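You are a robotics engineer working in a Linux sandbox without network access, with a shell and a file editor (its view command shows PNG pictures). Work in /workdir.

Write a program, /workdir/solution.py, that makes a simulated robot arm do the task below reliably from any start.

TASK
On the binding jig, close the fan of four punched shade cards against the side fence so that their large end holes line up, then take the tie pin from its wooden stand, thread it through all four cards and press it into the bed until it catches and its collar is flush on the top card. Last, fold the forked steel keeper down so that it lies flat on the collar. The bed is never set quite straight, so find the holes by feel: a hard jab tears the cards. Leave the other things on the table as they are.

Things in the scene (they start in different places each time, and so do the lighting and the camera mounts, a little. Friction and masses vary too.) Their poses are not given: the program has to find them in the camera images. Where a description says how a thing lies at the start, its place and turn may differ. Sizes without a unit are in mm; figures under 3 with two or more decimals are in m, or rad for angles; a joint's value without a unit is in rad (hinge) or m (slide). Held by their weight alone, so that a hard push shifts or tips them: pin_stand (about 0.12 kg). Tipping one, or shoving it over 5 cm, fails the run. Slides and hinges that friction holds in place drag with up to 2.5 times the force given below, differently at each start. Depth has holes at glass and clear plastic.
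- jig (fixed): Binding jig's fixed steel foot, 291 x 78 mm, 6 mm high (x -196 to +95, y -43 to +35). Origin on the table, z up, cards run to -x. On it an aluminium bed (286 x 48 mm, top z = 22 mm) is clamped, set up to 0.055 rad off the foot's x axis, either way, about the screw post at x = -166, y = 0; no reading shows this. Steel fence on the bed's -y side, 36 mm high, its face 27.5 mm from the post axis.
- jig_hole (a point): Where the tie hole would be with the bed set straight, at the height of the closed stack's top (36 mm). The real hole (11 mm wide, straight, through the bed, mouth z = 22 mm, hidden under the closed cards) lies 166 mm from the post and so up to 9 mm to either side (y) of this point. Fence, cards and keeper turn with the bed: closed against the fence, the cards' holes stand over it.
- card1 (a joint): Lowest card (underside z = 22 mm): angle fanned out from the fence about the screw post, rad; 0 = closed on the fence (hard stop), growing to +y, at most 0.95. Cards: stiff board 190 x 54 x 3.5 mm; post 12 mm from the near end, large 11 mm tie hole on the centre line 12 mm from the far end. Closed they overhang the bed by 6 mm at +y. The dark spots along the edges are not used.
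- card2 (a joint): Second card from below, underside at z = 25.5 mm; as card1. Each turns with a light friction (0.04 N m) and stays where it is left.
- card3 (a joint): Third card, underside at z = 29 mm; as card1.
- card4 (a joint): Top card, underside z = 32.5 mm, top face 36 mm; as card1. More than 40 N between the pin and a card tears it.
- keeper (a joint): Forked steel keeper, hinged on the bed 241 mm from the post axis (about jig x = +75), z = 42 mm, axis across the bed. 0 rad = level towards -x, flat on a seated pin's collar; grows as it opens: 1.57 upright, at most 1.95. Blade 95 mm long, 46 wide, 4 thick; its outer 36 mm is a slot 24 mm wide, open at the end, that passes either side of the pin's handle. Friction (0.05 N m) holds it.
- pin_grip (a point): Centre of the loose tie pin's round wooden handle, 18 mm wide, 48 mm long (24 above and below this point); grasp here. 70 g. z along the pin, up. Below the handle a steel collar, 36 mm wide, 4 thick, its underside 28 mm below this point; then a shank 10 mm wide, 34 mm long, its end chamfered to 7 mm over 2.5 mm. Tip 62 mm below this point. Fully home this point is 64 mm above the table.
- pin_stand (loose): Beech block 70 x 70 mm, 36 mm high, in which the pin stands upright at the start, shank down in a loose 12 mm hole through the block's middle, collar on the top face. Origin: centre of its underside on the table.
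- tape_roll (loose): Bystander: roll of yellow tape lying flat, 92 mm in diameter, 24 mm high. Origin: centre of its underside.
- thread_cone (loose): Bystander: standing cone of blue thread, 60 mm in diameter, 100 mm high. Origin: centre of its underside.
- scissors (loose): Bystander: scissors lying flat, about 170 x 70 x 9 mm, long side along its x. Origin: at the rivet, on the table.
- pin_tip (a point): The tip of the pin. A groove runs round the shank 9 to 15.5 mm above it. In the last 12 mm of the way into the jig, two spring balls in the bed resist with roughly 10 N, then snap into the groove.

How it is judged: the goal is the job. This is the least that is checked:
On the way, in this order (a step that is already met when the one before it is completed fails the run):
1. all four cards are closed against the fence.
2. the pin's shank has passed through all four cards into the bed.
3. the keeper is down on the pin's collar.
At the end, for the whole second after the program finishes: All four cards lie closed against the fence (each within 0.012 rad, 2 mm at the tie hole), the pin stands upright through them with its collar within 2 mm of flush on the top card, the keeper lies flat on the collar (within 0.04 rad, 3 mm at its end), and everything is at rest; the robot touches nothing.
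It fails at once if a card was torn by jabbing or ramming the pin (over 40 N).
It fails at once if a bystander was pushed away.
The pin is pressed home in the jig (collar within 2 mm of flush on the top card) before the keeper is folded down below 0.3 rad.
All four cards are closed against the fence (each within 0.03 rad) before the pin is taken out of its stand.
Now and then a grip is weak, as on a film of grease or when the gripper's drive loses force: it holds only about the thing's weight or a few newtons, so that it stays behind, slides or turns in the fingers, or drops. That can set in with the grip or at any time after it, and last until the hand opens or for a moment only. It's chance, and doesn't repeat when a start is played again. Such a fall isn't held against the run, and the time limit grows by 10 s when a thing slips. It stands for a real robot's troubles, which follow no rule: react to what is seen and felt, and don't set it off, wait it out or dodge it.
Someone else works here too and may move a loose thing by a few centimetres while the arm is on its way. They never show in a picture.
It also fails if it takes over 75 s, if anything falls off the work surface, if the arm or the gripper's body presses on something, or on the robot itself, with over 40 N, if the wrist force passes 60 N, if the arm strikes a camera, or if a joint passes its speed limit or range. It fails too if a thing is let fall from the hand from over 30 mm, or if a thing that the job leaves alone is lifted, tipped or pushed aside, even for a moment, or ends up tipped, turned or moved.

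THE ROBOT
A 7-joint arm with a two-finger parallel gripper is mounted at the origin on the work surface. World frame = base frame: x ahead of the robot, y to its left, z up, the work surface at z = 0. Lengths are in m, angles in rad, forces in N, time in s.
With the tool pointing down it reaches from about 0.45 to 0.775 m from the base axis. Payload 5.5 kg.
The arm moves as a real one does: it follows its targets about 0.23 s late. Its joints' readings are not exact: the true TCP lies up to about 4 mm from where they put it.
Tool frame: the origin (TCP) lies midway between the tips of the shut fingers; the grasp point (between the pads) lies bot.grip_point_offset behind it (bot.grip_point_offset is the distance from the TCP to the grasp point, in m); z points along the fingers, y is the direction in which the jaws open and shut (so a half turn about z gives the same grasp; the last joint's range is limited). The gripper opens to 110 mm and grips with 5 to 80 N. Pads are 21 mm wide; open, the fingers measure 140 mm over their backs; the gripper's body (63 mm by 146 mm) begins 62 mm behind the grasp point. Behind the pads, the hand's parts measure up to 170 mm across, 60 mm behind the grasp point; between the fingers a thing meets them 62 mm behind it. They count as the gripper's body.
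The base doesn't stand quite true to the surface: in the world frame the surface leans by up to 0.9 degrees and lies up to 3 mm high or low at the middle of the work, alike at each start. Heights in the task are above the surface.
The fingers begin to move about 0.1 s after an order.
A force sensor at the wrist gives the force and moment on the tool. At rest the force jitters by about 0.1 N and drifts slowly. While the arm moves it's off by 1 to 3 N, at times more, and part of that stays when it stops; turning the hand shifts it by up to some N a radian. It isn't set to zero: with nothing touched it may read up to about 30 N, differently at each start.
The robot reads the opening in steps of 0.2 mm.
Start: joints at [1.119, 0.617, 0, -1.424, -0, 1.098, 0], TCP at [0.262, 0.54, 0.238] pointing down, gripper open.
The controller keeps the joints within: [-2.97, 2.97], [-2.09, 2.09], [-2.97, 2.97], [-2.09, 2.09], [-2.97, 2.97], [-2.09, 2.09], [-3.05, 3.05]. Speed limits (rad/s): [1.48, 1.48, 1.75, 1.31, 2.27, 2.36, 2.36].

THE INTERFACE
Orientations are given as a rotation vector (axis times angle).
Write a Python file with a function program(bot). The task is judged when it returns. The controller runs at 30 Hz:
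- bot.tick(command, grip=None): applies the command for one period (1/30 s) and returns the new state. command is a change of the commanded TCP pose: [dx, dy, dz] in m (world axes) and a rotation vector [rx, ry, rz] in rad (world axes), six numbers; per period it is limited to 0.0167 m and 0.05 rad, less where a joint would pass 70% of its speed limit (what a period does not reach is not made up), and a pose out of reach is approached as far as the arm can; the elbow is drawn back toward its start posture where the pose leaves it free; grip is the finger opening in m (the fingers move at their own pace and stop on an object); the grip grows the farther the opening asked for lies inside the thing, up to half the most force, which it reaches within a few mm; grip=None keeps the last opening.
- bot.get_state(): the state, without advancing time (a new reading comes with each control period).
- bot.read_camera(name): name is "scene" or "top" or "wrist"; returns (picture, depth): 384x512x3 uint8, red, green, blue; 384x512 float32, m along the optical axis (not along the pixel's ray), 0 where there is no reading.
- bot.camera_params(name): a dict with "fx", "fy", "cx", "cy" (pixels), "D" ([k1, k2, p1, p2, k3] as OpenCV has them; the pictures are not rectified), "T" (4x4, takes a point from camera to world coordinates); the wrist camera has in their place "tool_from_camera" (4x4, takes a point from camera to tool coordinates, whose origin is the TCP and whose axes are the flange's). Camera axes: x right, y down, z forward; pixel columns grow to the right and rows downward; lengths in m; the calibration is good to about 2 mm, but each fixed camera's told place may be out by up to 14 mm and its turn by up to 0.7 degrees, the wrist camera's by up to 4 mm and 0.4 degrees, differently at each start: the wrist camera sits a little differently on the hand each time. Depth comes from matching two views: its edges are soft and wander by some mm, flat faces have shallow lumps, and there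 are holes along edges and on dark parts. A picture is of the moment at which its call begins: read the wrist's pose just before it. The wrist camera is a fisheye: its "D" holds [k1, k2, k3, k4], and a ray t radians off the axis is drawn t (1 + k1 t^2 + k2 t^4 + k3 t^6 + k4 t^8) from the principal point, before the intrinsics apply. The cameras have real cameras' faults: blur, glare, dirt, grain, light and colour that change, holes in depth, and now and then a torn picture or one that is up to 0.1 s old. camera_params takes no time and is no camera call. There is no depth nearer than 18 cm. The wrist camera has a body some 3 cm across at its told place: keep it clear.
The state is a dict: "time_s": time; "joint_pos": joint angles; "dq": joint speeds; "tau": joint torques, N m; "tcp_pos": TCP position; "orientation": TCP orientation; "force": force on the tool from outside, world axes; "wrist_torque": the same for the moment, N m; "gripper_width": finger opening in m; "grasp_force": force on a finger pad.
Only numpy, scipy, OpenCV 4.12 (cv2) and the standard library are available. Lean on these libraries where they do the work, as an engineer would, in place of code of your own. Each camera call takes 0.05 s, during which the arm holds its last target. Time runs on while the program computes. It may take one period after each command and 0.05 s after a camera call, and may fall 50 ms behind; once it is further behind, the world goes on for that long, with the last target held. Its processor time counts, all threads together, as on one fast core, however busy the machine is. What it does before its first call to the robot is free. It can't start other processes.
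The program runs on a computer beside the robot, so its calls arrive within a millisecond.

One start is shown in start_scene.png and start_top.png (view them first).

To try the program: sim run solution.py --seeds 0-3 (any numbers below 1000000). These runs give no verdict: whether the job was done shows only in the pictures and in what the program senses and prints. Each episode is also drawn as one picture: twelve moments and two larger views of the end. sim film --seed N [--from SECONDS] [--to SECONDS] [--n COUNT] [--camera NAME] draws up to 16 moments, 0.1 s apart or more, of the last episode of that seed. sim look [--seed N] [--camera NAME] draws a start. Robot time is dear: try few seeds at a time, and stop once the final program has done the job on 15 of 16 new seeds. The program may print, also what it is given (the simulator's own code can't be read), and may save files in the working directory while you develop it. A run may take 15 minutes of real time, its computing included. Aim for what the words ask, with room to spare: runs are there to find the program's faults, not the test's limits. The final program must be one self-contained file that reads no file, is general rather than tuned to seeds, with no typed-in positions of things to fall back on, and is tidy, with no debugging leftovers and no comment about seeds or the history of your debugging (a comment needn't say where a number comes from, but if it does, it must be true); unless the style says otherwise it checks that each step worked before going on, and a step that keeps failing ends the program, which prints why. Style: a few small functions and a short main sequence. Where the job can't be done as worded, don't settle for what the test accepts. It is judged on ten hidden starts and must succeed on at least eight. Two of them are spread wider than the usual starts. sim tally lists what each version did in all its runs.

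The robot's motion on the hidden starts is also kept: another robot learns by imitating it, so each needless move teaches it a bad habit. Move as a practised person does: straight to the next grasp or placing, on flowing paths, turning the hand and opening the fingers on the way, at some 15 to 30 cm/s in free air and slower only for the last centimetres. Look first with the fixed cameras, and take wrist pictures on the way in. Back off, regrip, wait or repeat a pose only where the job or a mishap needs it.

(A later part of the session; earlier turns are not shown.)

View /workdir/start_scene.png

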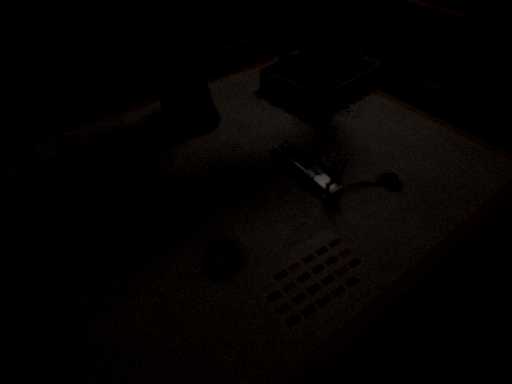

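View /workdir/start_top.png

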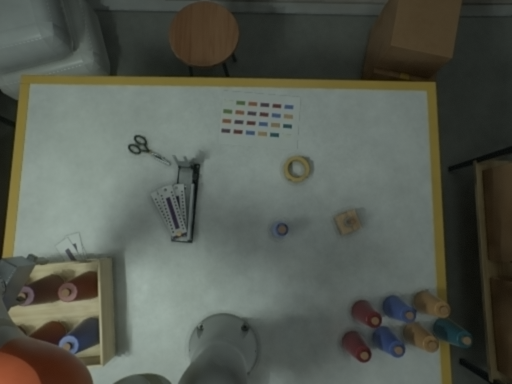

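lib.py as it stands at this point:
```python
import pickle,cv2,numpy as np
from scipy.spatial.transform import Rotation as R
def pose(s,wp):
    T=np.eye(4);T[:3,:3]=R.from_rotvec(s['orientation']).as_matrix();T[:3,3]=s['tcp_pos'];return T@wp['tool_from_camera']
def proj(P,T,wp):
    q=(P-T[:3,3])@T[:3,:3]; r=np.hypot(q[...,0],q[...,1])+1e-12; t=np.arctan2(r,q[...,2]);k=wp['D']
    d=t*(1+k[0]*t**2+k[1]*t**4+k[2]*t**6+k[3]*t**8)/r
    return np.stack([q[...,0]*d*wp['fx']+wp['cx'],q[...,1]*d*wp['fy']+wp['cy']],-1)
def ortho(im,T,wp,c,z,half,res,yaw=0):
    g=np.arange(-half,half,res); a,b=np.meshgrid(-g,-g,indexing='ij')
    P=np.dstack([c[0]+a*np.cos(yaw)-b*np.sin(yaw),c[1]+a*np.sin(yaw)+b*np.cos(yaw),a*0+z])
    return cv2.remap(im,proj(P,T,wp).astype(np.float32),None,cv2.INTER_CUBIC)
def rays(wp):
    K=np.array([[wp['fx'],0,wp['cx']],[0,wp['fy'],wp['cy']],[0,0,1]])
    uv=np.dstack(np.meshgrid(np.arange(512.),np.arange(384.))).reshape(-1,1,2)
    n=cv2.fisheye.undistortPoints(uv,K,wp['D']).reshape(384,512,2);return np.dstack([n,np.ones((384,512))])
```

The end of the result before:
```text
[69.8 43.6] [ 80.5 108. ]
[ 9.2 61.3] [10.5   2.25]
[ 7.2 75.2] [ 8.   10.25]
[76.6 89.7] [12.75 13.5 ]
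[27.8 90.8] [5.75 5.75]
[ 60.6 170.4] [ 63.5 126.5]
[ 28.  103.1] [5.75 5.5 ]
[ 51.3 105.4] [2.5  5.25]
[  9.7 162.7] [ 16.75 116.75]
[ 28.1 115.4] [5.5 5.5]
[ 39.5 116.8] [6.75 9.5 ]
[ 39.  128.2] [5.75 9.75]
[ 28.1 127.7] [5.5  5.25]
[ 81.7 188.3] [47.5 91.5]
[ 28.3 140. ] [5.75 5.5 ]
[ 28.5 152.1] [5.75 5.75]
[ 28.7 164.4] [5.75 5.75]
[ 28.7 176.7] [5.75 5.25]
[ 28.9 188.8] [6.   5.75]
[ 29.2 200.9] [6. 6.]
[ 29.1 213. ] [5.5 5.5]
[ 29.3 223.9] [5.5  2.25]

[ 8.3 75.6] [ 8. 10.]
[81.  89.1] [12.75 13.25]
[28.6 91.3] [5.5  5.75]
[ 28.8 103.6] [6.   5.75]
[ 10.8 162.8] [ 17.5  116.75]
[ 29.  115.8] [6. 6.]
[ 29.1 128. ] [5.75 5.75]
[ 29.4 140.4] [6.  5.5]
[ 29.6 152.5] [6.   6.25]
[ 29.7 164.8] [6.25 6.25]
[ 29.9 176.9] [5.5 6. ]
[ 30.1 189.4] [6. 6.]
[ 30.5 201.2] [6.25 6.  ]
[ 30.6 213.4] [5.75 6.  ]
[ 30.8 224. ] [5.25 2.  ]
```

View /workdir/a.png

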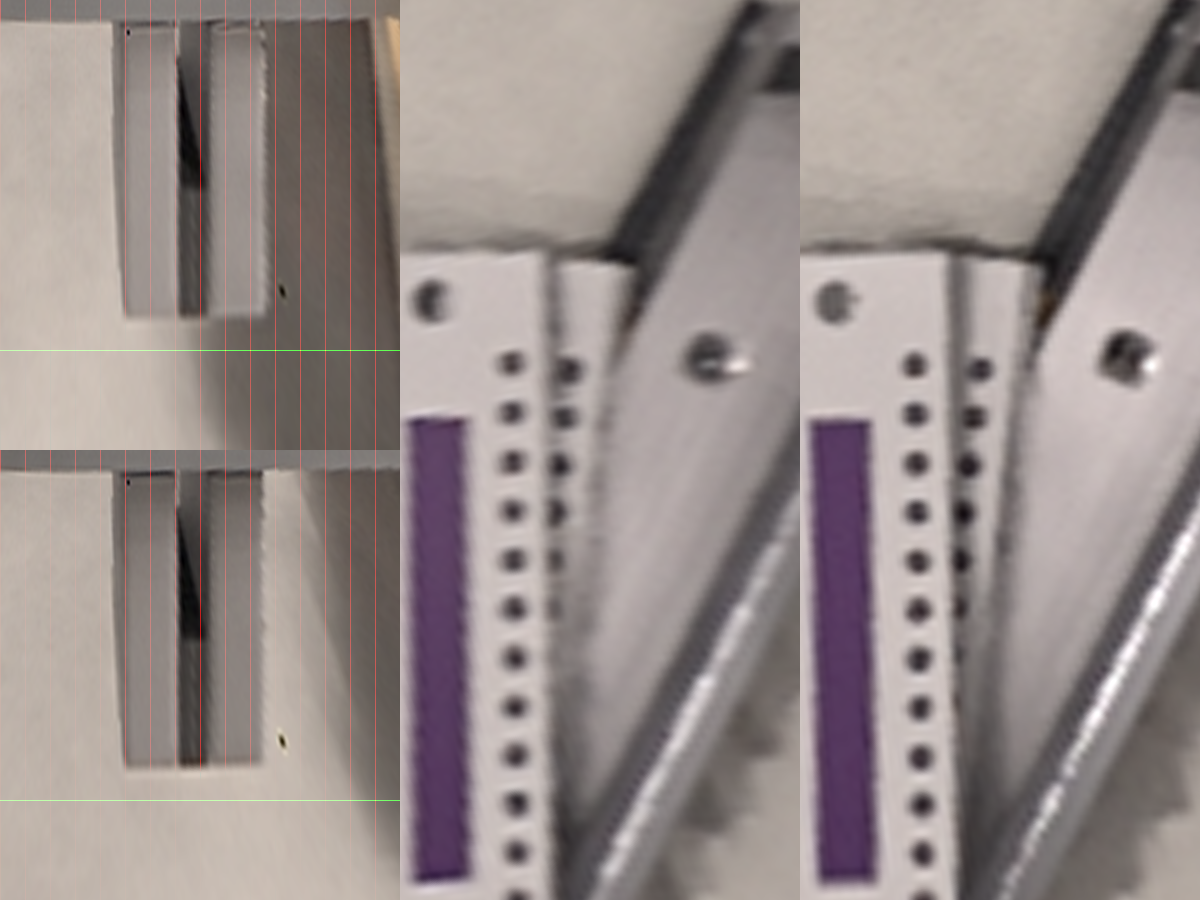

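```bash
cd /workdir; cat > v5.py <<'E'
from lib import *
o=pickle.load(open('d/ex0.pkl','rb'));wp=o['wp']
B=[]
for i in (5,6,7):
    s,(im,d)=o['pics'][i];T=pose(s,wp)
    g=np.arange(-.11,.11,.00025); a,b=np.meshgrid(-g,-g[260:-260],indexing='ij');yaw=.302;c=(.492,.078)
    X=c[0]+a*np.cos(yaw)-b*np.sin(yaw);P=np.dstack([X,c[1]+a*np.sin(yaw)+b*np.cos(yaw),.039+.016*(X-.6)])
    b=cv2.remap(im[...,::-1],proj(P,T,wp).astype(np.float32),None,cv2.INTER_CUBIC);B.append(b)
    g=cv2.GaussianBlur(b[...,1].astype(np.float32),(0,0),2)
    n,l,st,c=cv2.connectedComponentsWithStats((g<135).astype(np.uint8))
    if i==6:
      for k in range(1,n):
        if 100<st[k,4]<40000: print((c[k]/4).round(2),st[k,2:4]/4)
cv2.imwrite('a.png',np.hstack(B))
E
python3 v5.py
```

View /workdir/a.png

```text
[46.22 40.84] [ 8.75 10.25]
[66.33 56.8 ] [6.   6.25]
[28.44 57.05] [6.25 6.25]
[66.39 69.13] [6.25 6.  ]
[28.48 69.47] [6.25 6.25]
[ 47.81 129.  ] [ 16.5 118.5]
[28.59 81.79] [6.  6.5]
[66.51 81.51] [6.25 6.25]
[28.65 94.04] [6.   6.25]
[66.47 93.78] [6.   5.75]
[ 66.64 106.24] [6.   6.25]
[ 28.67 106.52] [6.   6.25]
[ 66.68 118.55] [6.5  6.75]
[ 28.86 119.08] [6. 6.]
[  1.06 177.31] [ 3.5 94.5]
[ 66.72 130.92] [6.25 6.75]
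[ 28.9  131.28] [6. 6.]
[ 66.86 143.23] [6.   6.25]
[ 28.97 143.5 ] [6.5  6.25]
[ 29.02 156.03] [6.5 6.5]
[ 66.94 155.87] [6.25 6.5 ]
[ 14.6  184.85] [16.75 40.25]
[ 67.18 167.85] [6.5 6.5]
[ 29.11 168.34] [6.   6.25]
[ 67.15 180.35] [6.  6.5]
[ 29.31 180.82] [6.5  6.25]
[ 29.17 193.1 ] [6. 7.]
[ 67.3  192.73] [6.25 6.25]
```

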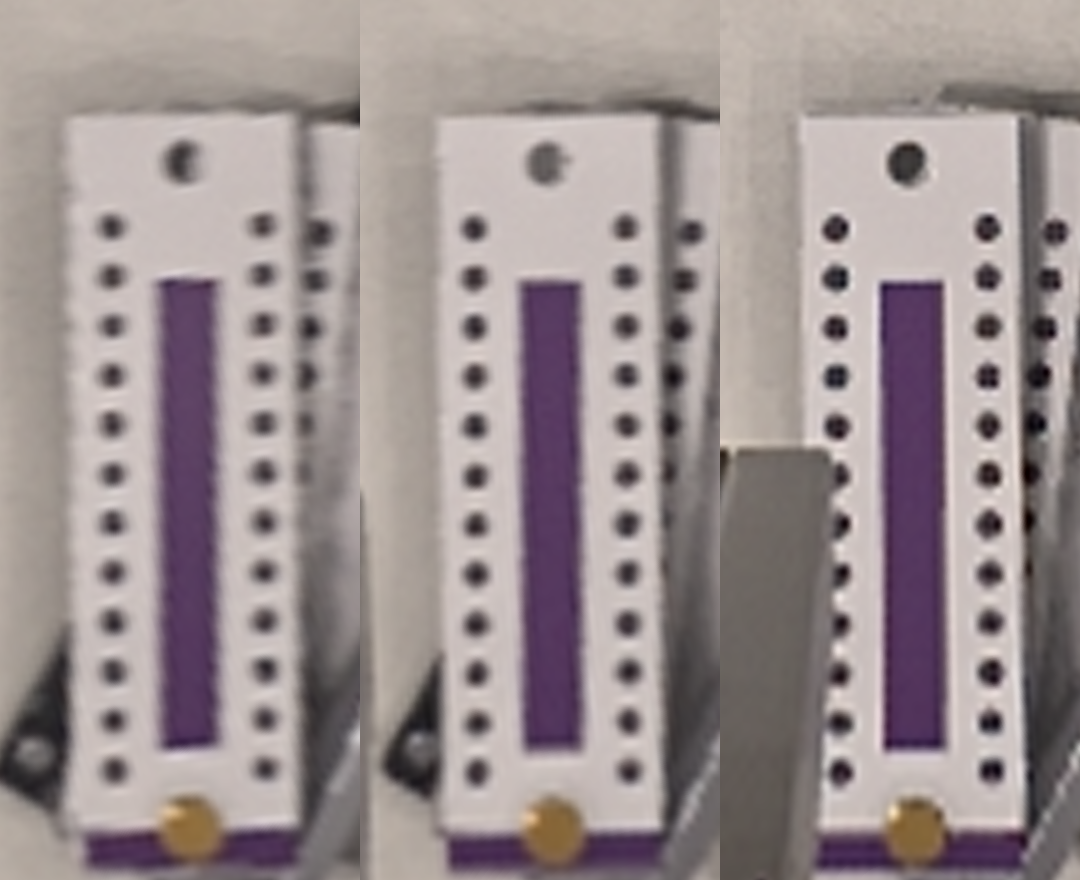

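```bash
cd /workdir; cat > v6.py <<'E'
from lib import *
from scipy.optimize import least_squares
from scipy.signal import lsim
o=pickle.load(open('d/ex0.pkl','rb'))
t=np.array([s['time_s'] for s,p in o['log']]);c=np.array([p for s,p in o['log']]);x=np.array([s['tcp_pos'] for s,p in o['log']])
T=np.arange(0,t[-1],.002)
def f(q):
    i=np.clip(np.searchsorted(t-1/30+q[2],T,side='right')-1,0,None); u=np.interp(T,t-1/30+q[2],c[:,1])
    u=np.interp(T,np.ravel(np.c_[t-1/30,t-1e-3])+q[2],np.ravel(np.c_[np.r_[c[0,1],c[:-1,1]],c[:,1]]))
    y=lsim(([1],[q[0],q[1],1]),u-u[0],T)[1]+u[0]
    return (np.interp(t,T,y)-x[:,1])*1000
r=least_squares(f,[.01,.2,.02],diff_step=1e-2);print(r.x,np.std(r.fun),np.roots([r.x[0],r.x[1],1]))
print(np.array([s['force'] for s,p in o['log']])[-40:].round(2)); print(x[-5:]*1000)
E
python3 v6.py
```

```text
[0.00723152 0.18543926 0.03833773] 0.1404620275537384 [-17.93137101  -7.71181996]
[[ 13.84  10.82 -26.79]
 [ 13.61  10.74 -26.61]
 [ 14.1   10.22 -26.84]
 [ 14.15  10.68 -27.1 ]
 [ 13.87  10.61 -26.79]
 [ 13.63  10.35 -26.51]
 [ 13.78  10.72 -26.68]
 [ 13.87  10.82 -26.77]
 [ 13.74  10.87 -26.73]
 [ 13.9   10.81 -26.8 ]
 [ 13.82  11.02 -26.98]
 [ 13.98  10.87 -26.92]
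 [ 14.05  10.72 -26.95]
 [ 13.93  10.61 -26.45]
 [ 13.94  10.49 -25.49]
 [ 14.62  11.01 -24.73]
 [ 15.16  10.9  -25.17]
 [ 14.51  11.1  -25.25]
 [ 13.71  11.11 -26.01]
 [ 13.2   10.82 -26.24]
 [ 14.1    9.86 -25.92]
 [ 11.97  10.86 -25.21]
 [ 13.19   9.15 -24.89]
 [ 13.89   9.63 -25.75]
 [ 13.9    9.63 -25.05]
 [ 13.07  10.12 -27.86]
 [ 13.15  10.32 -28.57]
 [ 14.47  10.23 -27.56]
 [ 14.3   10.56 -28.89]
 [ 14.13  10.   -28.75]
 [ 13.78  11.01 -28.35]
 [ 14.61  10.66 -27.81]
 [ 13.86  10.53 -27.92]
 [ 14.35  10.76 -27.73]
 [ 14.11  10.89 -27.36]
 [ 13.62  10.8  -26.77]
 [ 14.06  11.   -26.82]
 [ 13.99  10.54 -26.97]
 [ 13.76  10.81 -27.02]
 [ 14.2   10.79 -27.22]]
[[ 560.00925394 -270.01174358  122.37704625]
 [ 560.00467082 -270.0087211   121.81943164]
 [ 560.00238252 -270.007068    121.39144403]
 [ 560.00007493 -270.00644509  121.06364228]
 [ 559.99982736 -270.00441126  120.8118839 ]]
```

```bash
cd /workdir; cat > solution.py <<'E'
"""Close the card fan, thread the tie pin through it and fold the keeper onto the pin.

Lengths are in m. The bed's frame has its origin on the table under the screw post,
with x along the closed cards towards the keeper; a card's frame turns with the card.
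"""
import cv2
import numpy as np
from scipy.spatial.transform import Rotation

DT = 1 / 30
LAG = 0.23
ACCEL, SPIN, SPIN_ACCEL = 0.9, 1.0, 4.0
FAST = 0.27
ELBOW_RATE = 0.8
FINGER = 0.015                  # thickness of a finger with its pad
FINGER_HALF_WIDTH = 0.0105

STACK_TOP = 0.036               # height of the closed stack, and of the stand
CARD_HALF = 0.027
HOLE_X = 0.166
HINGE_X, HINGE_Z = 0.241, 0.042
DOTS = np.array([(x, y) for x in np.linspace(0.014, 0.150, 12) for y in (-0.019, 0.019)])
COLLAR_RADIUS, HANDLE_RADIUS = 0.018, 0.009
COLLAR, HANDLE, SHANK = 0.004, 0.048, 0.034     # lengths along the pin


class Failure(Exception):
    """A step that could not be completed."""


# ---------------------------------------------------------------- geometry and pictures

class Frame:
    """A place and heading on the table, whose surface is z = plane . (x, y, 1)."""

    def __init__(self, plane, xy=(0.0, 0.0), yaw=0.0):
        self.plane, self.xy, self.yaw = plane, np.array(xy[:2], float), yaw
        c, s = np.cos(yaw), np.sin(yaw)
        self.axes = np.array([[c, -s, 0], [s, c, 0], [0, 0, 1]])
        self.axes[2, :2] = plane[:2] @ self.axes[:2, :2]
        self.origin = np.r_[self.xy, plane @ np.r_[self.xy, 1]]

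    def at(self, x, y, z):
        return self.origin + self.axes @ (x, y, z)

    def local(self, points):
        return (points - self.origin) @ np.linalg.inv(self.axes).T

    def moved(self, x=0.0, y=0.0, turn=0.0):
        return Frame(self.plane, self.at(x, y, 0), self.yaw + turn)


class Camera:
    """One of the robot's cameras; look() replaces the picture that the other methods use."""

    def __init__(self, bot, name):
        self.bot, self.name = bot, name
        p = bot.camera_params(name)
        self.on_hand = "tool_from_camera" in p
        self.mount = np.array(p["tool_from_camera" if self.on_hand else "T"])
        self.lens = cv2.fisheye if self.on_hand else cv2
        self.K = np.array([[p["fx"], 0, p["cx"]], [0, p["fy"], p["cy"]], [0, 0, 1]])
        self.D = np.array(p["D"], float)
        pixels = np.dstack(np.meshgrid(np.arange(0.0, 512, 2), np.arange(0.0, 384, 2)))
        rays = self.lens.undistortPoints(pixels.reshape(-1, 1, 2), self.K, self.D)[:, 0]
        self.rays = np.c_[rays, np.ones(len(rays))]

    def look(self):
        self.tool = np.eye(4)
        if self.on_hand:
            state = self.bot.get_state()
            self.tool[:3, :3] = Rotation.from_rotvec(state["orientation"]).as_matrix()
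            self.tool[:3, 3] = state["tcp_pos"]
        pose = self.tool @ self.mount
        self.axes, self.eye = pose[:3, :3], pose[:3, 3]
        self.picture, self.depth = self.bot.read_camera(self.name)
        return self

    def cloud(self):
        depth = self.depth[::2, ::2].ravel()
        seen = (depth > 0) & (np.abs(self.rays).max(1) < 3)
        return (self.rays[seen] * depth[seen, None]) @ self.axes.T + self.eye

    def plan_view(self, frame, height, box, cell, image=None):
        """The picture laid on a level plane: columns along the frame's x, rows along its y."""
        x0, x1, y0, y1 = box
        span = np.c_[frame.axes[:, :2] * cell, frame.at(x0, y0, height) - self.eye]
        size = round((x1 - x0) / cell) + 1, round((y1 - y0) / cell) + 1
        maps = self.lens.initUndistortRectifyMap(
            self.K, self.D, np.linalg.inv(self.axes.T @ span), np.eye(3), size, cv2.CV_32FC1)
        image = self.picture if image is None else image
        return cv2.remap(image, *maps, cv2.INTER_LINEAR).astype(np.float32)


def grid(box, cell):
    x0, x1, y0, y1 = box
    return np.meshgrid(x0 + cell * np.arange(round((x1 - x0) / cell) + 1),
                       y0 + cell * np.arange(round((y1 - y0) / cell) + 1))


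def peak(score):
    """Value and (column, row) of a map's maximum, to a fraction of a cell."""
    _, best, _, (u, v) = cv2.minMaxLoc(score[1:-1, 1:-1])
    lines = score[v + 1, u:u + 3], score[v:v + 3, u + 1]
    shift = [np.clip((a - c) / min(2 * (a - 2 * b + c), -1e-9), -1, 1) for a, b, c in lines]
    return best, np.array([u + 1, v + 1]) + shift


def fit_table(cloud, around, radius):
    points = cloud[(np.hypot(*(cloud[:, :2] - around[:2]).T) < radius) & (cloud[:, 2] < 0.05)][::3]
    if len(points) < 200:
        raise Failure("the table is not in view")
    rows = np.c_[points[:, :2], np.ones(len(points))]
    plane = np.array([0, 0, np.median(points[:, 2])])
    for band in (0.015, 0.007, 0.004):
        near = np.abs(points[:, 2] - rows @ plane) < band
        plane = np.linalg.lstsq(rows[near], points[near, 2], rcond=None)[0]
    return plane


def woodiness(picture):
    """How much redder than blue each cell is, whatever its brightness."""
    return (picture[..., 0] - picture[..., 2]) / (picture[..., 0] + picture[..., 2] + 10)


# ---------------------------------------------------------------- finding things

def card_pattern(box, cell):
    """The top card's print: pale board, a dark stripe and two rows of dots."""
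    x, y = grid(box, 0.0005)
    dark = (np.abs(y) < 0.0075) & (x > 0.0197) & (x < 0.1365)
    for dot_x, dot_y in DOTS:
        dark |= np.hypot(x - dot_x, y - dot_y) < 0.003
    smooth = cv2.GaussianBlur(1 - dark.astype(np.float32), (0, 0), cell / 0.0005 * 0.6)
    step = round(cell / 0.0005)
    return smooth[::step, ::step].copy()


CARD_BOX, CARD_CELL = (0.008, 0.176, -0.024, 0.024), 0.002
CARD_PATTERN = card_pattern(CARD_BOX, CARD_CELL)
DOT_PATTERN = card_pattern((0.1445, 0.1555, 0.0135, 0.0245), 0.0005)


def match_card(cam, guess, turns, reach):
    """Score and frame of the best match to the top card within reach of the guess."""
    box = np.add(CARD_BOX, (-reach, reach, -reach, reach))
    found = []
    for turn in turns:
        frame = guess.moved(turn=turn)
        green = cam.plan_view(frame, STACK_TOP, box, CARD_CELL, cam.picture[..., 1])
        score, cells = peak(cv2.matchTemplate(green, CARD_PATTERN, cv2.TM_CCOEFF_NORMED))
        found.append((score, frame.moved(*(cells * CARD_CELL - reach))))
    return max(found, key=lambda match: match[0])


def fit_dots(cam, guess):
    """The top card's frame from its dots, each within 4 mm of where the guess puts it."""
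    box, cell = (0.0, 0.165, -0.03, 0.03), 0.0005
    green = cam.plan_view(guess, STACK_TOP, box, cell, cam.picture[..., 1])
    score = cv2.matchTemplate(green, DOT_PATTERN, cv2.TM_CCOEFF_NORMED)
    pairs = []
    for dot in DOTS:
        u, v = np.round((dot - box[::2]) / cell).astype(int) - len(DOT_PATTERN) // 2
        best, cells = peak(score[v - 9:v + 10, u - 9:u + 10])
        if best > 0.75:
            pairs.append((dot, (cells + (u, v) - 9 + len(DOT_PATTERN) // 2) * cell + box[::2]))
    if len(pairs) < 5:
        return None
    model, seen = np.array(pairs).transpose(1, 0, 2) * 1000
    fit, agree = cv2.estimateAffinePartial2D(model.copy(), seen.copy(), ransacReprojThreshold=0.8)
    if fit is None or agree.sum() < 5 or len(set(model[agree[:, 0] > 0, 1])) < 2:
        return None
    # A pattern that looks too large lies nearer to the camera than was assumed.
    scale = np.hypot(*fit[:, 0])
    post = cam.eye + (guess.at(*fit[:, 2] / 1000, STACK_TOP) - cam.eye) / scale
    plane = np.r_[guess.plane[:2], post[2] - STACK_TOP - guess.plane[:2] @ post[:2]]
    return Frame(plane, post, guess.yaw + np.arctan2(fit[1, 0], fit[0, 0]))


def find_bed(cloud, card):
    """The bed's frame: the heading about the post along which a raised strip reaches the hinge."""
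    points = card.local(cloud)
    radius, bearing = np.hypot(*points[:, :2].T), np.arctan2(points[:, 1], points[:, 0])
    use = (radius > 0.06) & (radius < 0.228) & (bearing > -1.3) & (bearing < 0.4)
    radius, bearing, raised = radius[use], bearing[use], np.where(points[use, 2] > 0.013, 1, -1)
    turns = np.arange(-1.0, 0.1, 0.005)
    across = np.abs(radius * np.sin(bearing - turns[:, None]) + 0.003)
    score = (across < 0.024) @ raised - ((across > 0.024) & (across < 0.04) & (radius > 0.186)) @ raised
    return card.moved(turn=turns[cv2.GaussianBlur(score.astype(float), (0, 0), 2).argmax()])


def fan_angle(cloud, bed):
    """Angle of the card that is fanned out furthest."""
    points = bed.local(cloud)
    radius = np.hypot(*points[:, :2].T)
    use = (radius > 0.11) & (radius < 0.17) & (np.abs(points[:, 2] - 0.031) < 0.012)
    angles = np.arctan2(points[use, 1], points[use, 0]) - np.arcsin(CARD_HALF / radius[use])
    angles = np.sort(angles[(angles > -0.2) & (angles < 1.05)])
    return np.quantile(angles, 0.98) if len(angles) > 20 else None


def keeper_angle(cloud, bed):
    x, y, z = (bed.local(cloud) - (HINGE_X, 0, HINGE_Z)).T
    blade = (np.abs(y) < 0.026) & (z > 0.03) & (np.hypot(x, z) < 0.1)
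    return np.median(np.arctan2(z[blade], -x[blade])) if blade.sum() > 3 else None


def find_stand(cam, guess, reach):
    """Score and frame of the best wooden patch of the stand's size within reach of the guess."""
    cell, rim = 0.003, 0.066
    box = np.array([-1, 1, -1, 1]) * (reach + rim)
    wood = woodiness(cam.plan_view(guess, STACK_TOP, box, cell))
    wood = np.clip((wood - np.median(wood) - 0.04) / 0.08, 0, 1)
    radius = np.hypot(*grid((-rim, rim, -rim, rim), cell))
    inside, outside = radius < 0.034, (radius > 0.056) & (radius < rim)
    kernel = (inside / inside.sum() - outside / outside.sum()).astype(np.float32)
    score, cells = peak(cv2.matchTemplate(wood, kernel, cv2.TM_CCORR))
    return score, guess.moved(*(cells * cell - reach))
E
cat > t1.py <<'E'
import pickle,glob,time
from solution import *
class B:
    def __init__(s,o): s.o=o
    def camera_params(s,n): return s.o[n+'p']
    def read_camera(s,n): return s.o[n][0]
out=[]
for f in sorted(glob.glob('d/c*.pkl')):
    o=pickle.load(open(f,'rb'));t=time.process_time()
    cam=Camera(B(o),'top').look();cl=cam.cloud();W=np.array([.6,0]);pl=fit_table(cl,W,.3)
    t1=time.process_time()
    sc,card=match_card(cam,Frame(pl,(.48,0)),np.arange(-.8,1.6,.06),.25)
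    sc,card=match_card(cam,card,np.arange(-.04,.05,.02),.012)
    t2=time.process_time()
    bed=find_bed(cl,card);ss,st=find_stand(cam,Frame(pl,(.6,0)),.45)
    print(round(sc,2),card.xy.round(3),np.round([bed.yaw,card.yaw-bed.yaw,fan_angle(cl,bed),keeper_angle(cl,bed),ss],3),st.xy.round(3),np.round([t1-t,t2-t1,time.process_time()-t2],3))
    im=cam.plan_view(Frame(pl),.036,(.35,.85,-.5,.3),.0013).astype(np.uint8)[...,::-1].copy()
    px=lambda p:tuple(((p[:2]-(.35,-.5))/.0013).round().astype(int))
    cv2.line(im,px(bed.origin),px(bed.at(.241,0,0)),(0,0,255));cv2.line(im,px(card.origin),px(card.at(.166,0,0)),(0,255,0));cv2.circle(im,px(st.origin),14,(255,0,0));out.append(im)
cv2.imwrite('a.png',np.vstack([np.hstack(out[:4]),np.hstack(out[4:])]))
E
OMP_NUM_THREADS=1 python3 t1.py
```

View /workdir/a.png

```text
0.91 [0.408 0.047] [-0.21   0.51   0.497  1.763  0.965] [ 0.492 -0.26 ] [0.012 0.11  0.013]
Traceback (most recent call last):
  File "/workdir/t1.py", line 16, in <module>
    print(round(sc,2),card.xy.round(3),np.round([bed.yaw,card.yaw-bed.yaw,fan_angle(cl,bed),keeper_angle(cl,bed),ss],3),st.xy.round(3),np.round([t1-t,t2-t1,time.process_time()-t2],3))
                                       ~~~~~~~~^^^^^^^^^^^^^^^^^^^^^^^^^^^^^^^^^^^^^^^^^^^^^^^^^^^^^^^^^^^^^^^^^^^^^^^^
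TypeError: unsupported operand type(s) for *: 'NoneType' and 'float'
```

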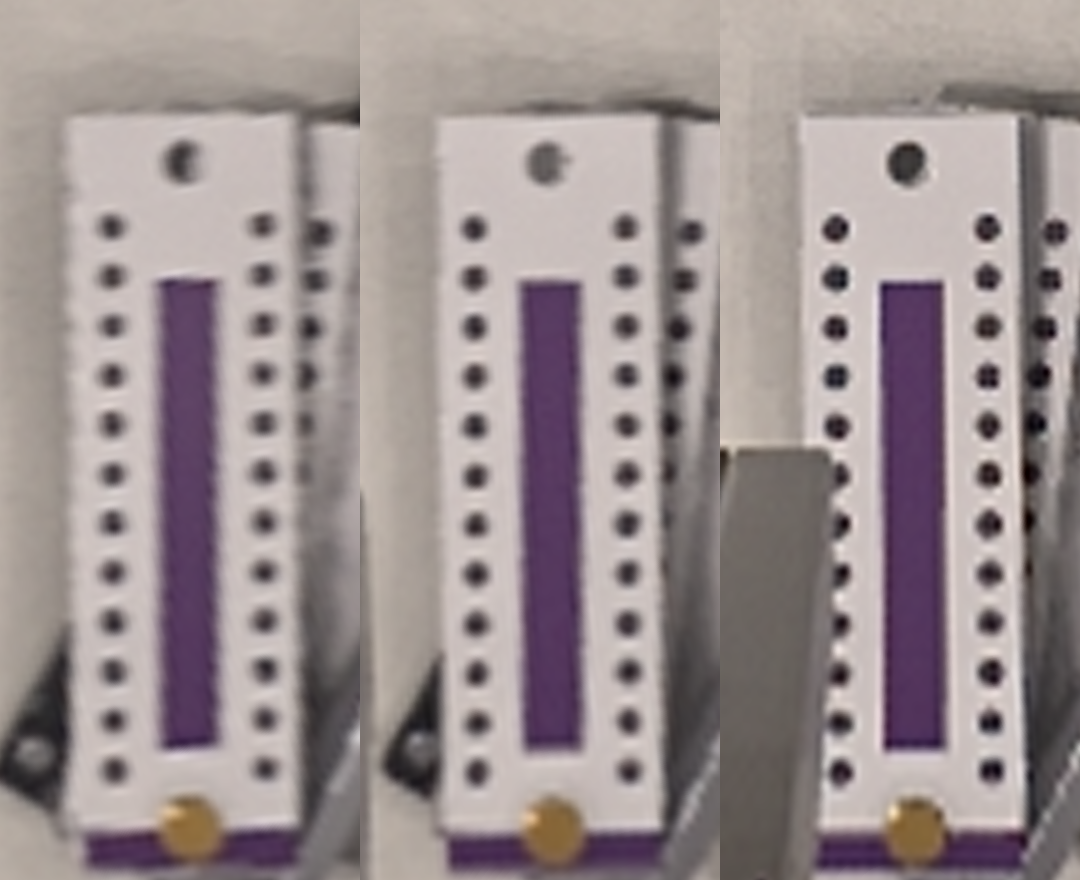

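```bash
cd /workdir; sed -i 's/keeper_angle(cl,bed),ss/keeper_angle(cl,bed) or 0,ss/' t1.py; OMP_NUM_THREADS=1 python3 t1.py
cat > t2.py <<'E'
import pickle,glob,time
from solution import *
o=pickle.load(open('d/ex0.pkl','rb'))
class B:
    def camera_params(s,n): return o['wp']
    def read_camera(s,n): return o['pics'][s.i][1]
    def get_state(s): return o['pics'][s.i][0]
b=B();cam=Camera(b,'wrist')
for b.i in range(2,16):
    t=time.process_time();cam.look();cl=cam.cloud();pl=fit_table(cl,np.array([.55,.05]),.25)
    sc,card=match_card(cam,Frame(pl,(.408,.047),.3),(-.03,0,.03),.035)
    c2=fit_dots(cam,card);bed=find_bed(cl,c2 or card);t=time.process_time()-t
    print(b.i,(cam.tool[:3,3]*1000).round(),round(sc,2),(card.at(.166,0,.036)*1000).round(1),c2 and (c2.at(.166,0,.036)*1000).round(1),c2 and round(c2.yaw,3),round(bed.yaw,3),fan_angle(cl,bed),keeper_angle(cl,bed),round(t,3))
    if b.i>10: ss,st=find_stand(cam,Frame(pl,(.492,-.26)),.07);print('   ',ss,st.xy)
E
OMP_NUM_THREADS=1 python3 t2.py
```

View /workdir/a.png

```text
0.91 [0.408 0.047] [-0.21   0.51   0.497  1.763  0.965] [ 0.492 -0.26 ] [0.01  0.107 0.013]
0.92 [0.443 0.105] [0.165 0.515 0.482 0.    0.993] [ 0.559 -0.278] [0.013 0.106 0.011]
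0.93 [0.451 0.068] [-0.17   0.37   0.366  1.72   1.   ] [ 0.45  -0.196] [0.01  0.106 0.011]
0.93 [ 0.393 -0.036] [-0.04   0.6    0.566  0.     0.977] [ 0.486 -0.248] [0.011 0.111 0.01 ]
0.93 [0.452 0.026] [-0.205  0.645  0.611  0.     0.993] [ 0.638 -0.291] [0.011 0.109 0.01 ]
0.93 [0.432 0.091] [-0.18   0.3    0.283  1.774  0.961] [ 0.537 -0.245] [0.01  0.109 0.01 ]
0.88 [0.434 0.172] [0.    0.56  0.549 0.    0.986] [ 0.526 -0.103] [0.009 0.108 0.011]
0.94 [0.372 0.193] [-0.145  0.605  0.597  1.683  0.99 ] [ 0.421 -0.32 ] [0.011 0.107 0.01 ]
2 [334. 436. 228.] 0.78 [559.2  98.7  34.4] [558.7 100.   34.9] 0.311 -0.194 0.490466185626868 1.7651282847910095 0.018
3 [388. 358. 221.] 0.86 [558.9  97.7  35.5] [558.8  98.3  35.2] 0.31 -0.2 0.5017745901626081 1.766440089491166 0.018
4 [444. 276. 214.] 0.96 [559.   97.   36.6] [558.8  97.4  36.3] 0.308 -0.197 0.5003756638064104 1.7325502412259421 0.02
5 [495. 202. 207.] 0.96 [558.9  96.3  37.4] [558.7  96.8  37.4] 0.307 -0.198 0.4975355087034315 1.7369168621441633 0.029
6 [532. 147. 202.] 0.94 [558.7  95.6  37.9] [558.6  96.4  38.1] 0.309 -0.191 0.49586611564655947 1.737408189967519 0.025
7 [550. 120. 200.] 0.9 [558.9  95.2  38.1] [558.3  96.   37.7] 0.311 -0.184 0.4902899734549729 1.7353167472639954 0.022
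8 [550. 100. 121.] 0.78 [558.6  95.1  38.1] [558.1  96.   38.2] 0.311 -0.184 0.4773642671929544 None 0.034
9 [550.  21. 120.] 0.61 [558.1  94.8  38.7] [557.9  95.4  38.9] 0.311 -0.169 0.47063771258414144 None 0.027
10 [550.   8. 123.] 0.67 [558.1  94.8  38.8] [557.7  95.5  38.7] 0.309 -0.176 0.46536472592335315 None 0.024
11 [553. -53. 140.] 0.53 [557.7  94.9  39.2] [557.2  95.6  38.6] 0.307 -0.178 0.4643461990214703 1.7049050467428943 0.023
    0.7916293144226074 [ 0.50003651 -0.25242661]
12 [ 557. -145.  165.] 0.75 [557.6  94.2  39.6] [556.7  95.2  38.8] 0.306 -0.194 0.4901235002801761 1.7490821121469347 0.019
    0.8421757221221924 [ 0.49412916 -0.26035131]
13 [ 559. -228.  188.] 0.86 [556.7  93.2  39.9] [556.4  94.2  39.5] 0.306 -0.234 0.5656716583352028 1.7518273021946782 0.015
    0.7552927136421204 [ 0.50413008 -0.26124364]
14 [ 560. -270.  200.] 0.86 [556.5  92.4  40.1] [555.4  95.4  38.3] 0.31 -0.265 0.6574964177401266 1.7807589331517386 0.015
    0.8328903913497925 [ 0.49239988 -0.26530631]
15 [ 560. -270.  121.] 0.6 [590.5 106.2  40.5] [590.9 105.8  39.7] 0.311 -0.279 0.697456794209774 None 0.014
    0.8147552609443665 [ 0.49238734 -0.26794892]
```

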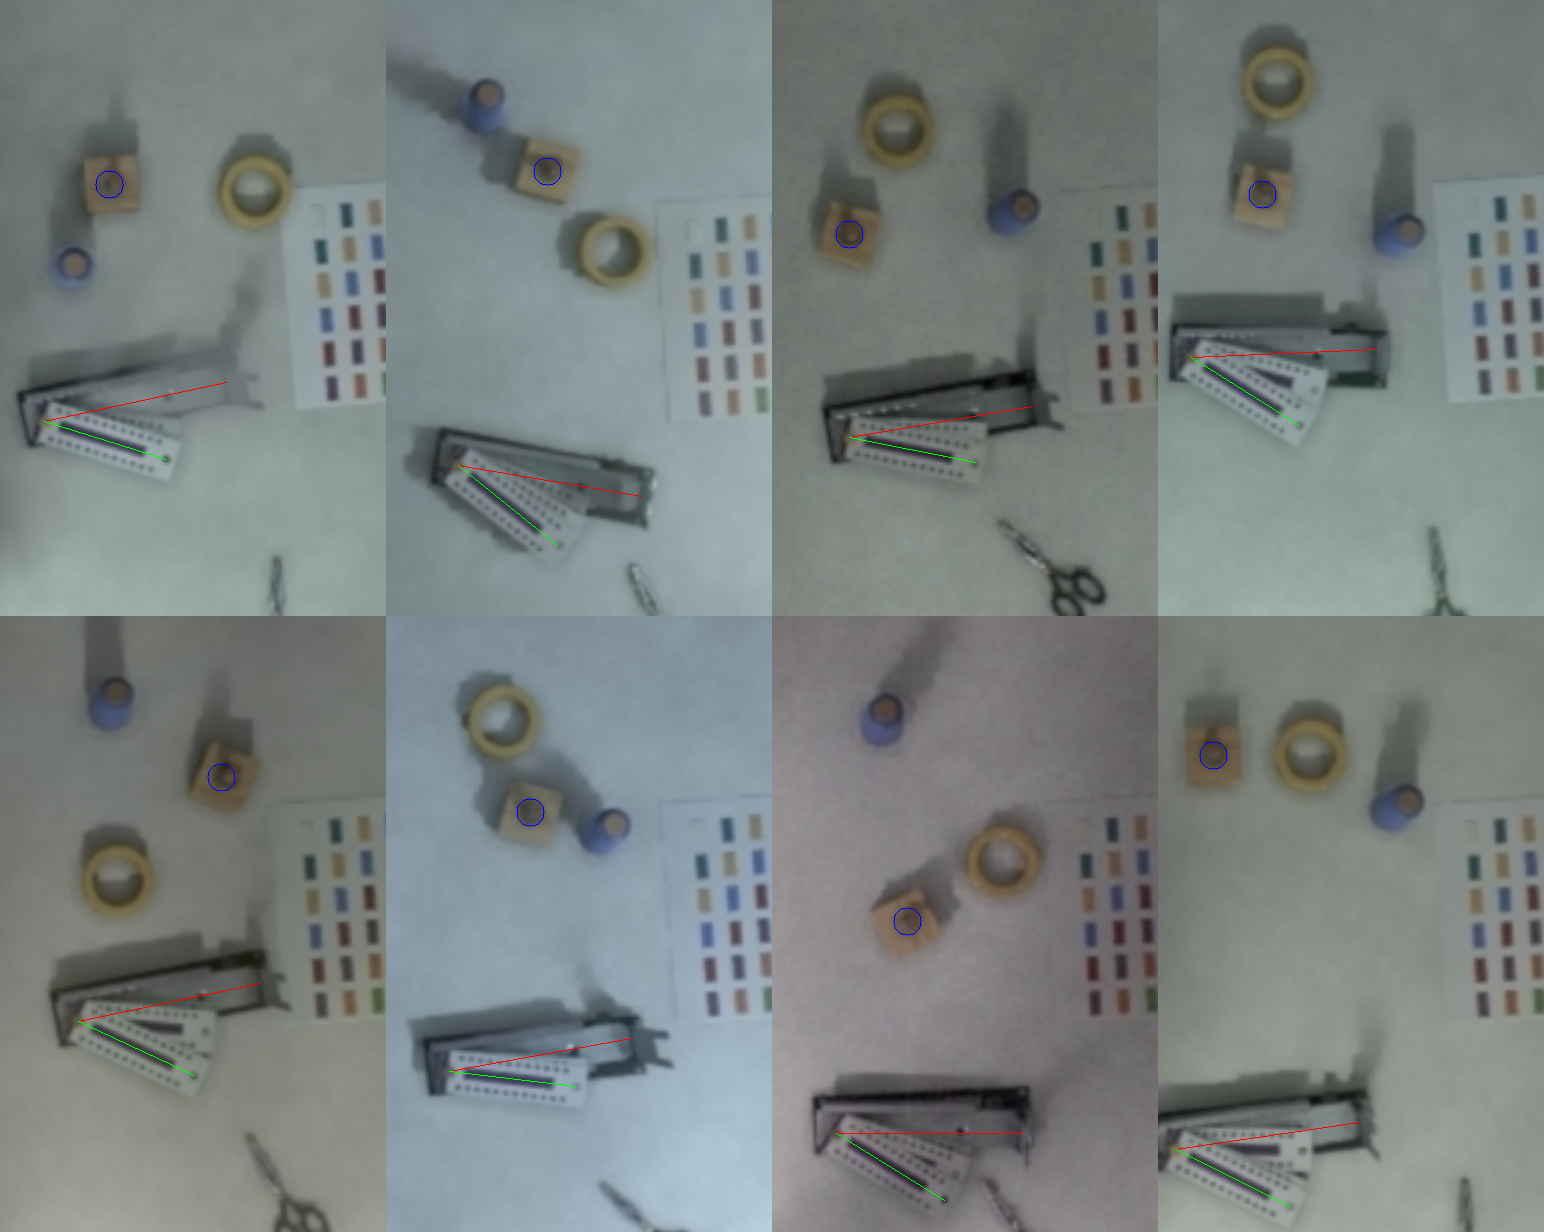

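```bash
cd /workdir; cp solution.py part1.py; cat > part2.py <<'E'


def fit_collar(cam, guess, reach, held=False):
    """Score and frame of the pin in its stand, from the grey collar between wood and wood."""
    cell, top = 0.0005, STACK_TOP + COLLAR
    box = np.array([0.004 if held else -0.010, 0.026, -0.024, 0.024])
    x, y = grid(box, cell)
    eye = guess.local(cam.eye) - (0, 0, top)

    def outline(radius, heights):
        zooms = eye[2] / (eye[2] - heights)
        return np.any([np.hypot(x - eye[0] * (1 - k), y - eye[1] * (1 - k)) < radius * k
                       for k in zooms], axis=0)

    wood = ~outline(COLLAR_RADIUS, np.linspace(-COLLAR, 0, 3))
    wood |= outline(HANDLE_RADIUS, np.linspace(0, HANDLE, 12))
    pattern = cv2.GaussianBlur(wood.astype(np.float32), (0, 0), 2)
    seen = woodiness(cam.plan_view(guess, top, box + (-reach, reach, -reach, reach), cell))
    score, cells = peak(cv2.matchTemplate(seen, pattern, cv2.TM_CCOEFF_NORMED))
    return score, guess.moved(*(cells * cell - reach))


# ---------------------------------------------------------------- moving

def pointing_down(yaw):
    """The hand upright, its camera on the side that the heading points to."""
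    return Rotation.from_euler("z", yaw) * Rotation.from_euler("y", np.pi)


def capped(vector, limit):
    return vector * min(1.0, limit / (np.linalg.norm(vector) + 1e-12))


class Arm:
    def __init__(self, bot):
        self.bot, self.state = bot, bot.get_state()
        self.target = self.pos.copy()
        self.attitude = Rotation.from_rotvec(self.state["orientation"])
        self.velocity, self.spin = np.zeros(3), np.zeros(3)
        self.grip = None
        self.forces = [self.state["force"]]

    @property
    def pos(self):
        return np.array(self.state["tcp_pos"])

    def step(self, move=np.zeros(3), turn=np.zeros(3)):
        self.state = self.bot.tick(np.r_[move, turn], self.grip)
        self.target = self.target + move
        self.attitude = Rotation.from_rotvec(turn) * self.attitude
        self.forces = self.forces[-4:] + [self.state["force"]]

    def elbow(self, tcp):
        wrist = tcp - self.attitude.apply((0, 0, 0.284)) - (0, 0, 0.36)
        return 2 * np.arccos(min(np.linalg.norm(wrist) / 0.82, 1.0))

    def steer(self, goal, attitude, speed, end_speed=0.0):
        """One period towards a pose, with limited acceleration."""
        way = goal - self.target
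        left = np.linalg.norm(way)
        wish = capped(way / DT, min(speed, np.sqrt(end_speed ** 2 + 1.4 * ACCEL * left)))
        bend = abs(self.elbow(self.target + wish * DT) - self.elbow(self.target)) / DT
        wish = wish * min(1.0, ELBOW_RATE / (bend + 1e-9))
        self.velocity = self.velocity + capped(wish - self.velocity, ACCEL * DT)
        turn = (attitude * self.attitude.inv()).as_rotvec()
        wish = capped(turn / DT, min(SPIN, np.sqrt(SPIN_ACCEL * np.linalg.norm(turn))))
        self.spin = self.spin + capped(wish - self.spin, SPIN_ACCEL * DT)
        self.step(self.velocity * DT, self.spin * DT)

    def glide(self, goal, attitude, speed=FAST, near=0.0, end_speed=0.0, watch=None):
        """Head for a point, which may be a function that watch() keeps up to date.

        With near > 0 the move ends that far short, under way, and flows into the next one.
        """
        for tick in range(300):
            point = goal() if callable(goal) else goal
            turned = (attitude * self.attitude.inv()).magnitude() < 0.002
            if np.linalg.norm(point - self.target) < max(near, 0.0003) and (near or turned):
                return
            self.steer(point, attitude, speed, end_speed)
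            if watch and tick % 7 == 6:
                watch()
        raise Failure("the arm did not get to where it was sent")

    def settle(self, within=0.0005):
        self.velocity, self.spin = np.zeros(3), np.zeros(3)
        for _ in range(20):
            if np.linalg.norm(self.target - self.pos) < within:
                return
            self.step()

    def tare(self):
        self.zero = np.mean(self.forces, axis=0)

    @property
    def force(self):
        return self.state["force"] - self.zero

    def halt(self):
        """Call off the part of the motion that the arm has not made yet."""
        self.velocity = np.zeros(3)
        self.step(capped(self.pos - self.target, 0.01))

    def feel(self, goal, speed, limit):
        """Move to a point, or stop and return True on meeting a force over the limit."""
        direction = (goal - self.target) / np.linalg.norm(goal - self.target)
        for _ in range(300):
            if -self.force @ direction > limit:
                self.halt()
                return True
            if np.linalg.norm(goal - self.target) < 1e-4:
                return False
            self.steer(goal, self.attitude, speed)
        raise Failure("the arm did not get to where it was sent")


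# ---------------------------------------------------------------- the job

class Scene:
    def __init__(self, top, wrist):
        self.top, self.wrist = top, wrist
        cloud = top.look().cloud()
        middle = np.array([0.6, 0.0])
        table = Frame(fit_table(cloud, middle, 0.3), middle)
        score, card = match_card(top, table.moved(-0.12), np.arange(-0.8, 1.6, 0.06), 0.25)
        score, self.card = match_card(top, card, np.arange(-0.04, 0.05, 0.02), 0.012)
        self.bed = find_bed(cloud, self.card)
        self.fan = self.card.yaw - self.bed.yaw
        self.keeper = None
        _, self.stand = find_stand(top, table, 0.45)
        self.stand.yaw = 0

    def watch_jig(self):
        cam = self.wrist.look()
        if np.linalg.norm(cam.eye[:2] - self.card.xy) > 0.42 or cam.tool[2, 3] < 0.13:
            return
        cloud = cam.cloud()
        plane = fit_table(cloud, self.card.at(0.12, 0, 0), 0.25)
        score, card = match_card(cam, Frame(plane, self.card.xy, self.card.yaw), (-0.02, 0, 0.02), 0.036)
        card = fit_dots(cam, card)
        if score > 0.7 and card:
            self.card, self.bed = card, find_bed(cloud, card)
            self.fan = max(fan_angle(cloud, self.bed), card.yaw - self.bed.yaw)
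            self.keeper = keeper_angle(cloud, self.bed) or self.keeper
        print("jig", score, self.card.origin, self.bed.yaw, self.fan, self.keeper)

    def watch_stand(self):
        cam = self.wrist.look()
        if np.linalg.norm(cam.tool[:2, 3] - self.stand.xy) > 0.2:
            return
        stand = Frame(self.stand.plane, self.stand.xy, self.bed.yaw)
        if cam.tool[2, 3] > 0.1:
            stand = Frame(fit_table(cam.cloud(), stand.xy, 0.15), stand.xy, self.bed.yaw)
        s1, block = find_stand(cam, stand, 0.06)
        score, pin = fit_collar(cam, block if s1 > .5 else stand, 0.016)
        if score > 0.6:
            self.stand = pin
        print("stand", cam.tool[:3, 3], s1, block.origin, score, pin.origin)


def close_cards(arm, scene):
    def beside(angle, gap, height):
        return scene.bed.moved(turn=angle).at(0.125, CARD_HALF + FINGER + gap, height)

    arm.grip = 0.0
    hand = pointing_down(scene.bed.yaw + scene.fan)
    arm.glide(lambda: beside(scene.fan, 0.025, 0.12), hand, near=0.05, end_speed=0.2, watch=scene.watch_jig)
    arm.glide(beside(scene.fan, 0.014, 0.017), hand, 0.2, near=0.002)
    arm.settle(0.01)
    for angle in np.arange(scene.fan, 0.06, -0.05):
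        arm.glide(beside(angle, 0, 0.017), pointing_down(scene.bed.yaw + angle - 0.1), 0.11, near=0.01, end_speed=0.1)
    arm.glide(beside(0, 0.007, 0.017), pointing_down(scene.bed.yaw), 0.11)
    arm.settle(0.004)
    arm.tare()
    print("felt", arm.feel(beside(0, -0.01, 0.017), 0.015, 8), scene.bed.local(arm.pos))
    card = fit_dots(scene.wrist.look(), scene.bed)
    print("closed", card and (card.at(HOLE_X, 0, STACK_TOP), card.yaw))
    scene.bed = card or scene.bed


def program(bot):
    np.set_printoptions(precision=4, suppress=True)
    arm, wrist = Arm(bot), Camera(bot, "wrist")
    scene = Scene(Camera(bot, "top"), wrist)
    close_cards(arm, scene)
    hand = pointing_down(scene.bed.yaw)
    arm.glide(arm.target + scene.bed.axes @ (0, 0.006, 0.12), hand, near=0.05, end_speed=0.2, watch=wrist.look)
    arm.grip = 0.06
    arm.glide(lambda: scene.stand.at(0, 0, 0.15), hand, near=0.03, end_speed=0.1, watch=scene.watch_stand)
    arm.glide(lambda: scene.stand.at(0, 0, 0.0515), hand, 0.13, watch=scene.watch_stand)
    arm.settle(0.002)
    scene.watch_stand()
    arm.grip = 0.008
    for _ in range(12):
        arm.step()
    score, pin = fit_collar(wrist.look(), scene.stand, 0.006, True)
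    offset = wrist.tool[:3, 3] - pin.at(0, 0, STACK_TOP - SHANK)
    print("held", score, offset, arm.state["gripper_width"], arm.state["grasp_force"])
    arm.glide(arm.target + (0, 0, 0.13), hand, near=0.06, end_speed=0.2, watch=wrist.look)
    arm.glide(scene.bed.at(HOLE_X, -0.02, 0.125) + offset, hand, near=0.04, end_speed=0.15, watch=wrist.look)
    arm.glide(scene.bed.at(HOLE_X, 0, STACK_TOP + 0.01) + offset, hand, 0.15, watch=wrist.look)
    arm.settle(0.001)
    card = fit_dots(wrist.look(), scene.bed)
    print("hover", card and (card.at(HOLE_X, 0, STACK_TOP), card.yaw))
    arm.tare()
    if arm.feel(scene.bed.at(HOLE_X, 0, STACK_TOP - 0.008) + offset, 0.01, 5):
        print("missed", scene.bed.local(arm.pos - offset))
        return
    print(arm.feel(scene.bed.at(HOLE_X, 0, -0.003) + offset, 0.01, 20), scene.bed.local(arm.pos - offset))
    wrist.look()
    arm.grip = 0.04
    for _ in range(7):
        arm.step()
    arm.glide(scene.bed.at(HOLE_X, 0, 0.15), hand, near=0.03, end_speed=0.1, watch=wrist.look)
    a = scene.keeper

    def behind(angle, gap):
        return scene.bed.at(HINGE_X - 0.05 * np.cos(angle) + gap * np.sin(angle) + FINGER_HALF_WIDTH, 0,
                            HINGE_Z + 0.05 * np.sin(angle) + gap * np.cos(angle))
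    back = max(0, -0.095 * np.cos(a)) + 0.025
    arm.glide(scene.bed.at(HINGE_X + back, 0, 0.155), hand, near=0.015, end_speed=0.1)
    arm.grip = 0.0
    arm.glide(scene.bed.at(HINGE_X + back, 0, 0.095), hand, 0.15, near=0.015, end_speed=0.1)
    for angle in np.arange(1.57, 0.2, -0.1):
        arm.glide(behind(angle, 0.002), hand, 0.1, near=0.008, end_speed=0.1)
    arm.glide(behind(0, 0.009), hand, 0.1)
    arm.settle(0.004)
    arm.tare()
    print(arm.feel(behind(0, -0.006), 0.012, 8), scene.bed.local(arm.pos))
    arm.glide(arm.target + (0, 0, 0.08), hand)
    arm.settle(0.002)
    wrist.look()
E
cat > rec.py <<'E'

import pickle as _pk, time as _tm, traceback as _tb
_program=program
class _Rec:
    def __init__(s,b): s.b=b;s.log=[];s.pics=[];s.grip_point_offset=b.grip_point_offset;s.cmd=np.array(b.get_state()['tcp_pos']);s.g=None
    def tick(s,c,g=None):
        if g is not None: s.g=g
        st=s.b.tick(c,_fault(s,g) if '_fault' in globals() else g);s.cmd=s.cmd+c[:3];s.log.append((st,s.cmd,s.g));return st
    def get_state(s): return s.b.get_state()
    def camera_params(s,n): return s.b.camera_params(n)
    def read_camera(s,n):
        st=s.b.get_state();r=s.b.read_camera(n);s.pics.append((n,st,r));return r
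def program(bot):
    r=_Rec(bot)
    try: _program(r)
    except Exception: print(_tb.format_exc())
    par={n:bot.camera_params(n) for n in('top','scene','wrist')}
    key='%04d'%(abs(par['top']['T'][0][3])*1e6%1e4)
    print('log',key,'t=%.1f'%bot.get_state()['time_s'])
    _pk.dump(dict(log=r.log,pics=r.pics,par=par),open('d/r%s.pkl'%key,'wb'))
E
cat part1.py part2.py rec.py > dev.py; sim run dev.py --seeds 0
```

```text
seed 0: ran (23.14 s, 0.16 s of it while the program computed)
  peaks (forces smoothed over 0.04 s; joint_speed as a share of its limit): {'wrist_N': 30.84, 'joint_speed': 0.57}
  printed:
    jig 0.8958102464675903 [ 0.4007  0.0473 -0.0046] -0.1728437537989045 0.49122594404530273 1.7590597792690807
    jig 0.8912447094917297 [ 0.4004  0.0479 -0.0033] -0.19411244911757947 0.5046598408987389 1.736736337871729
    jig 0.9224766492843628 [ 0.4003  0.048  -0.002 ] -0.19978046169075092 0.5049999999999996 1.7042359897289894
    jig 0.9211016297340393 [ 0.4003  0.0476 -0.0012] -0.19470400039731078 0.49999999999999956 1.7045600642158485
    felt True [0.1253 0.0422 0.0171]
    closed (array([0.5626, 0.0157, 0.0378]), np.float64(-0.1746189365592208))
    stand [ 0.516  -0.0733  0.1497] 0.8122799396514893 [ 0.4931 -0.2612  0.003 ] 0.9043280482292175 [ 0.4902 -0.2642  0.003 ]
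    stand [ 0.5082 -0.1356  0.1517] 0.8369946479797363 [ 0.4924 -0.26    0.0036] 0.9180567860603333 [ 0.4899 -0.2645  0.0036]
    stand [ 0.4942 -0.2396  0.151 ] 0.8350582122802734 [ 0.4913 -0.2651  0.0044] 0.9182573556900024 [ 0.4889 -0.2642  0.0044]
    stand [ 0.49   -0.2651  0.1336] 0.841600775718689 [ 0.4903 -0.2653  0.0045] 0.9537200927734375 [ 0.4886 -0.2645  0.0045]
    stand [ 0.4893 -0.2671  0.1051] 0.8353883624076843 [ 0.4948 -0.266   0.0046] 0.9140839576721191 [ 0.4887 -0.2648  0.0044]
    stand [ 0.489  -0.2658  0.0754] 0.8103138208389282 [ 0.4884 -0.2637  0.0044] 0.9149816632270813 [ 0.4883 -0.2647  0.0044]
    stand [ 0.4884 -0.2648  0.0574] 0.8416682481765747 [ 0.4889 -0.2637  0.0044] 0.8950755596160889 [ 0.4883 -0.2648  0.0044]
    held 0.9512900114059448 [0.0003 0.0002 0.0494] 0.017263999999999998 40.000394779117414
    hover None
    True [0.1661 0.0003 0.0014]
    True [ 0.2015 -0.      0.042 ]
    log 3376 t=21.7
seed 0 drawn, picture: /workdir/pics/film_10_0.png
1 run
```

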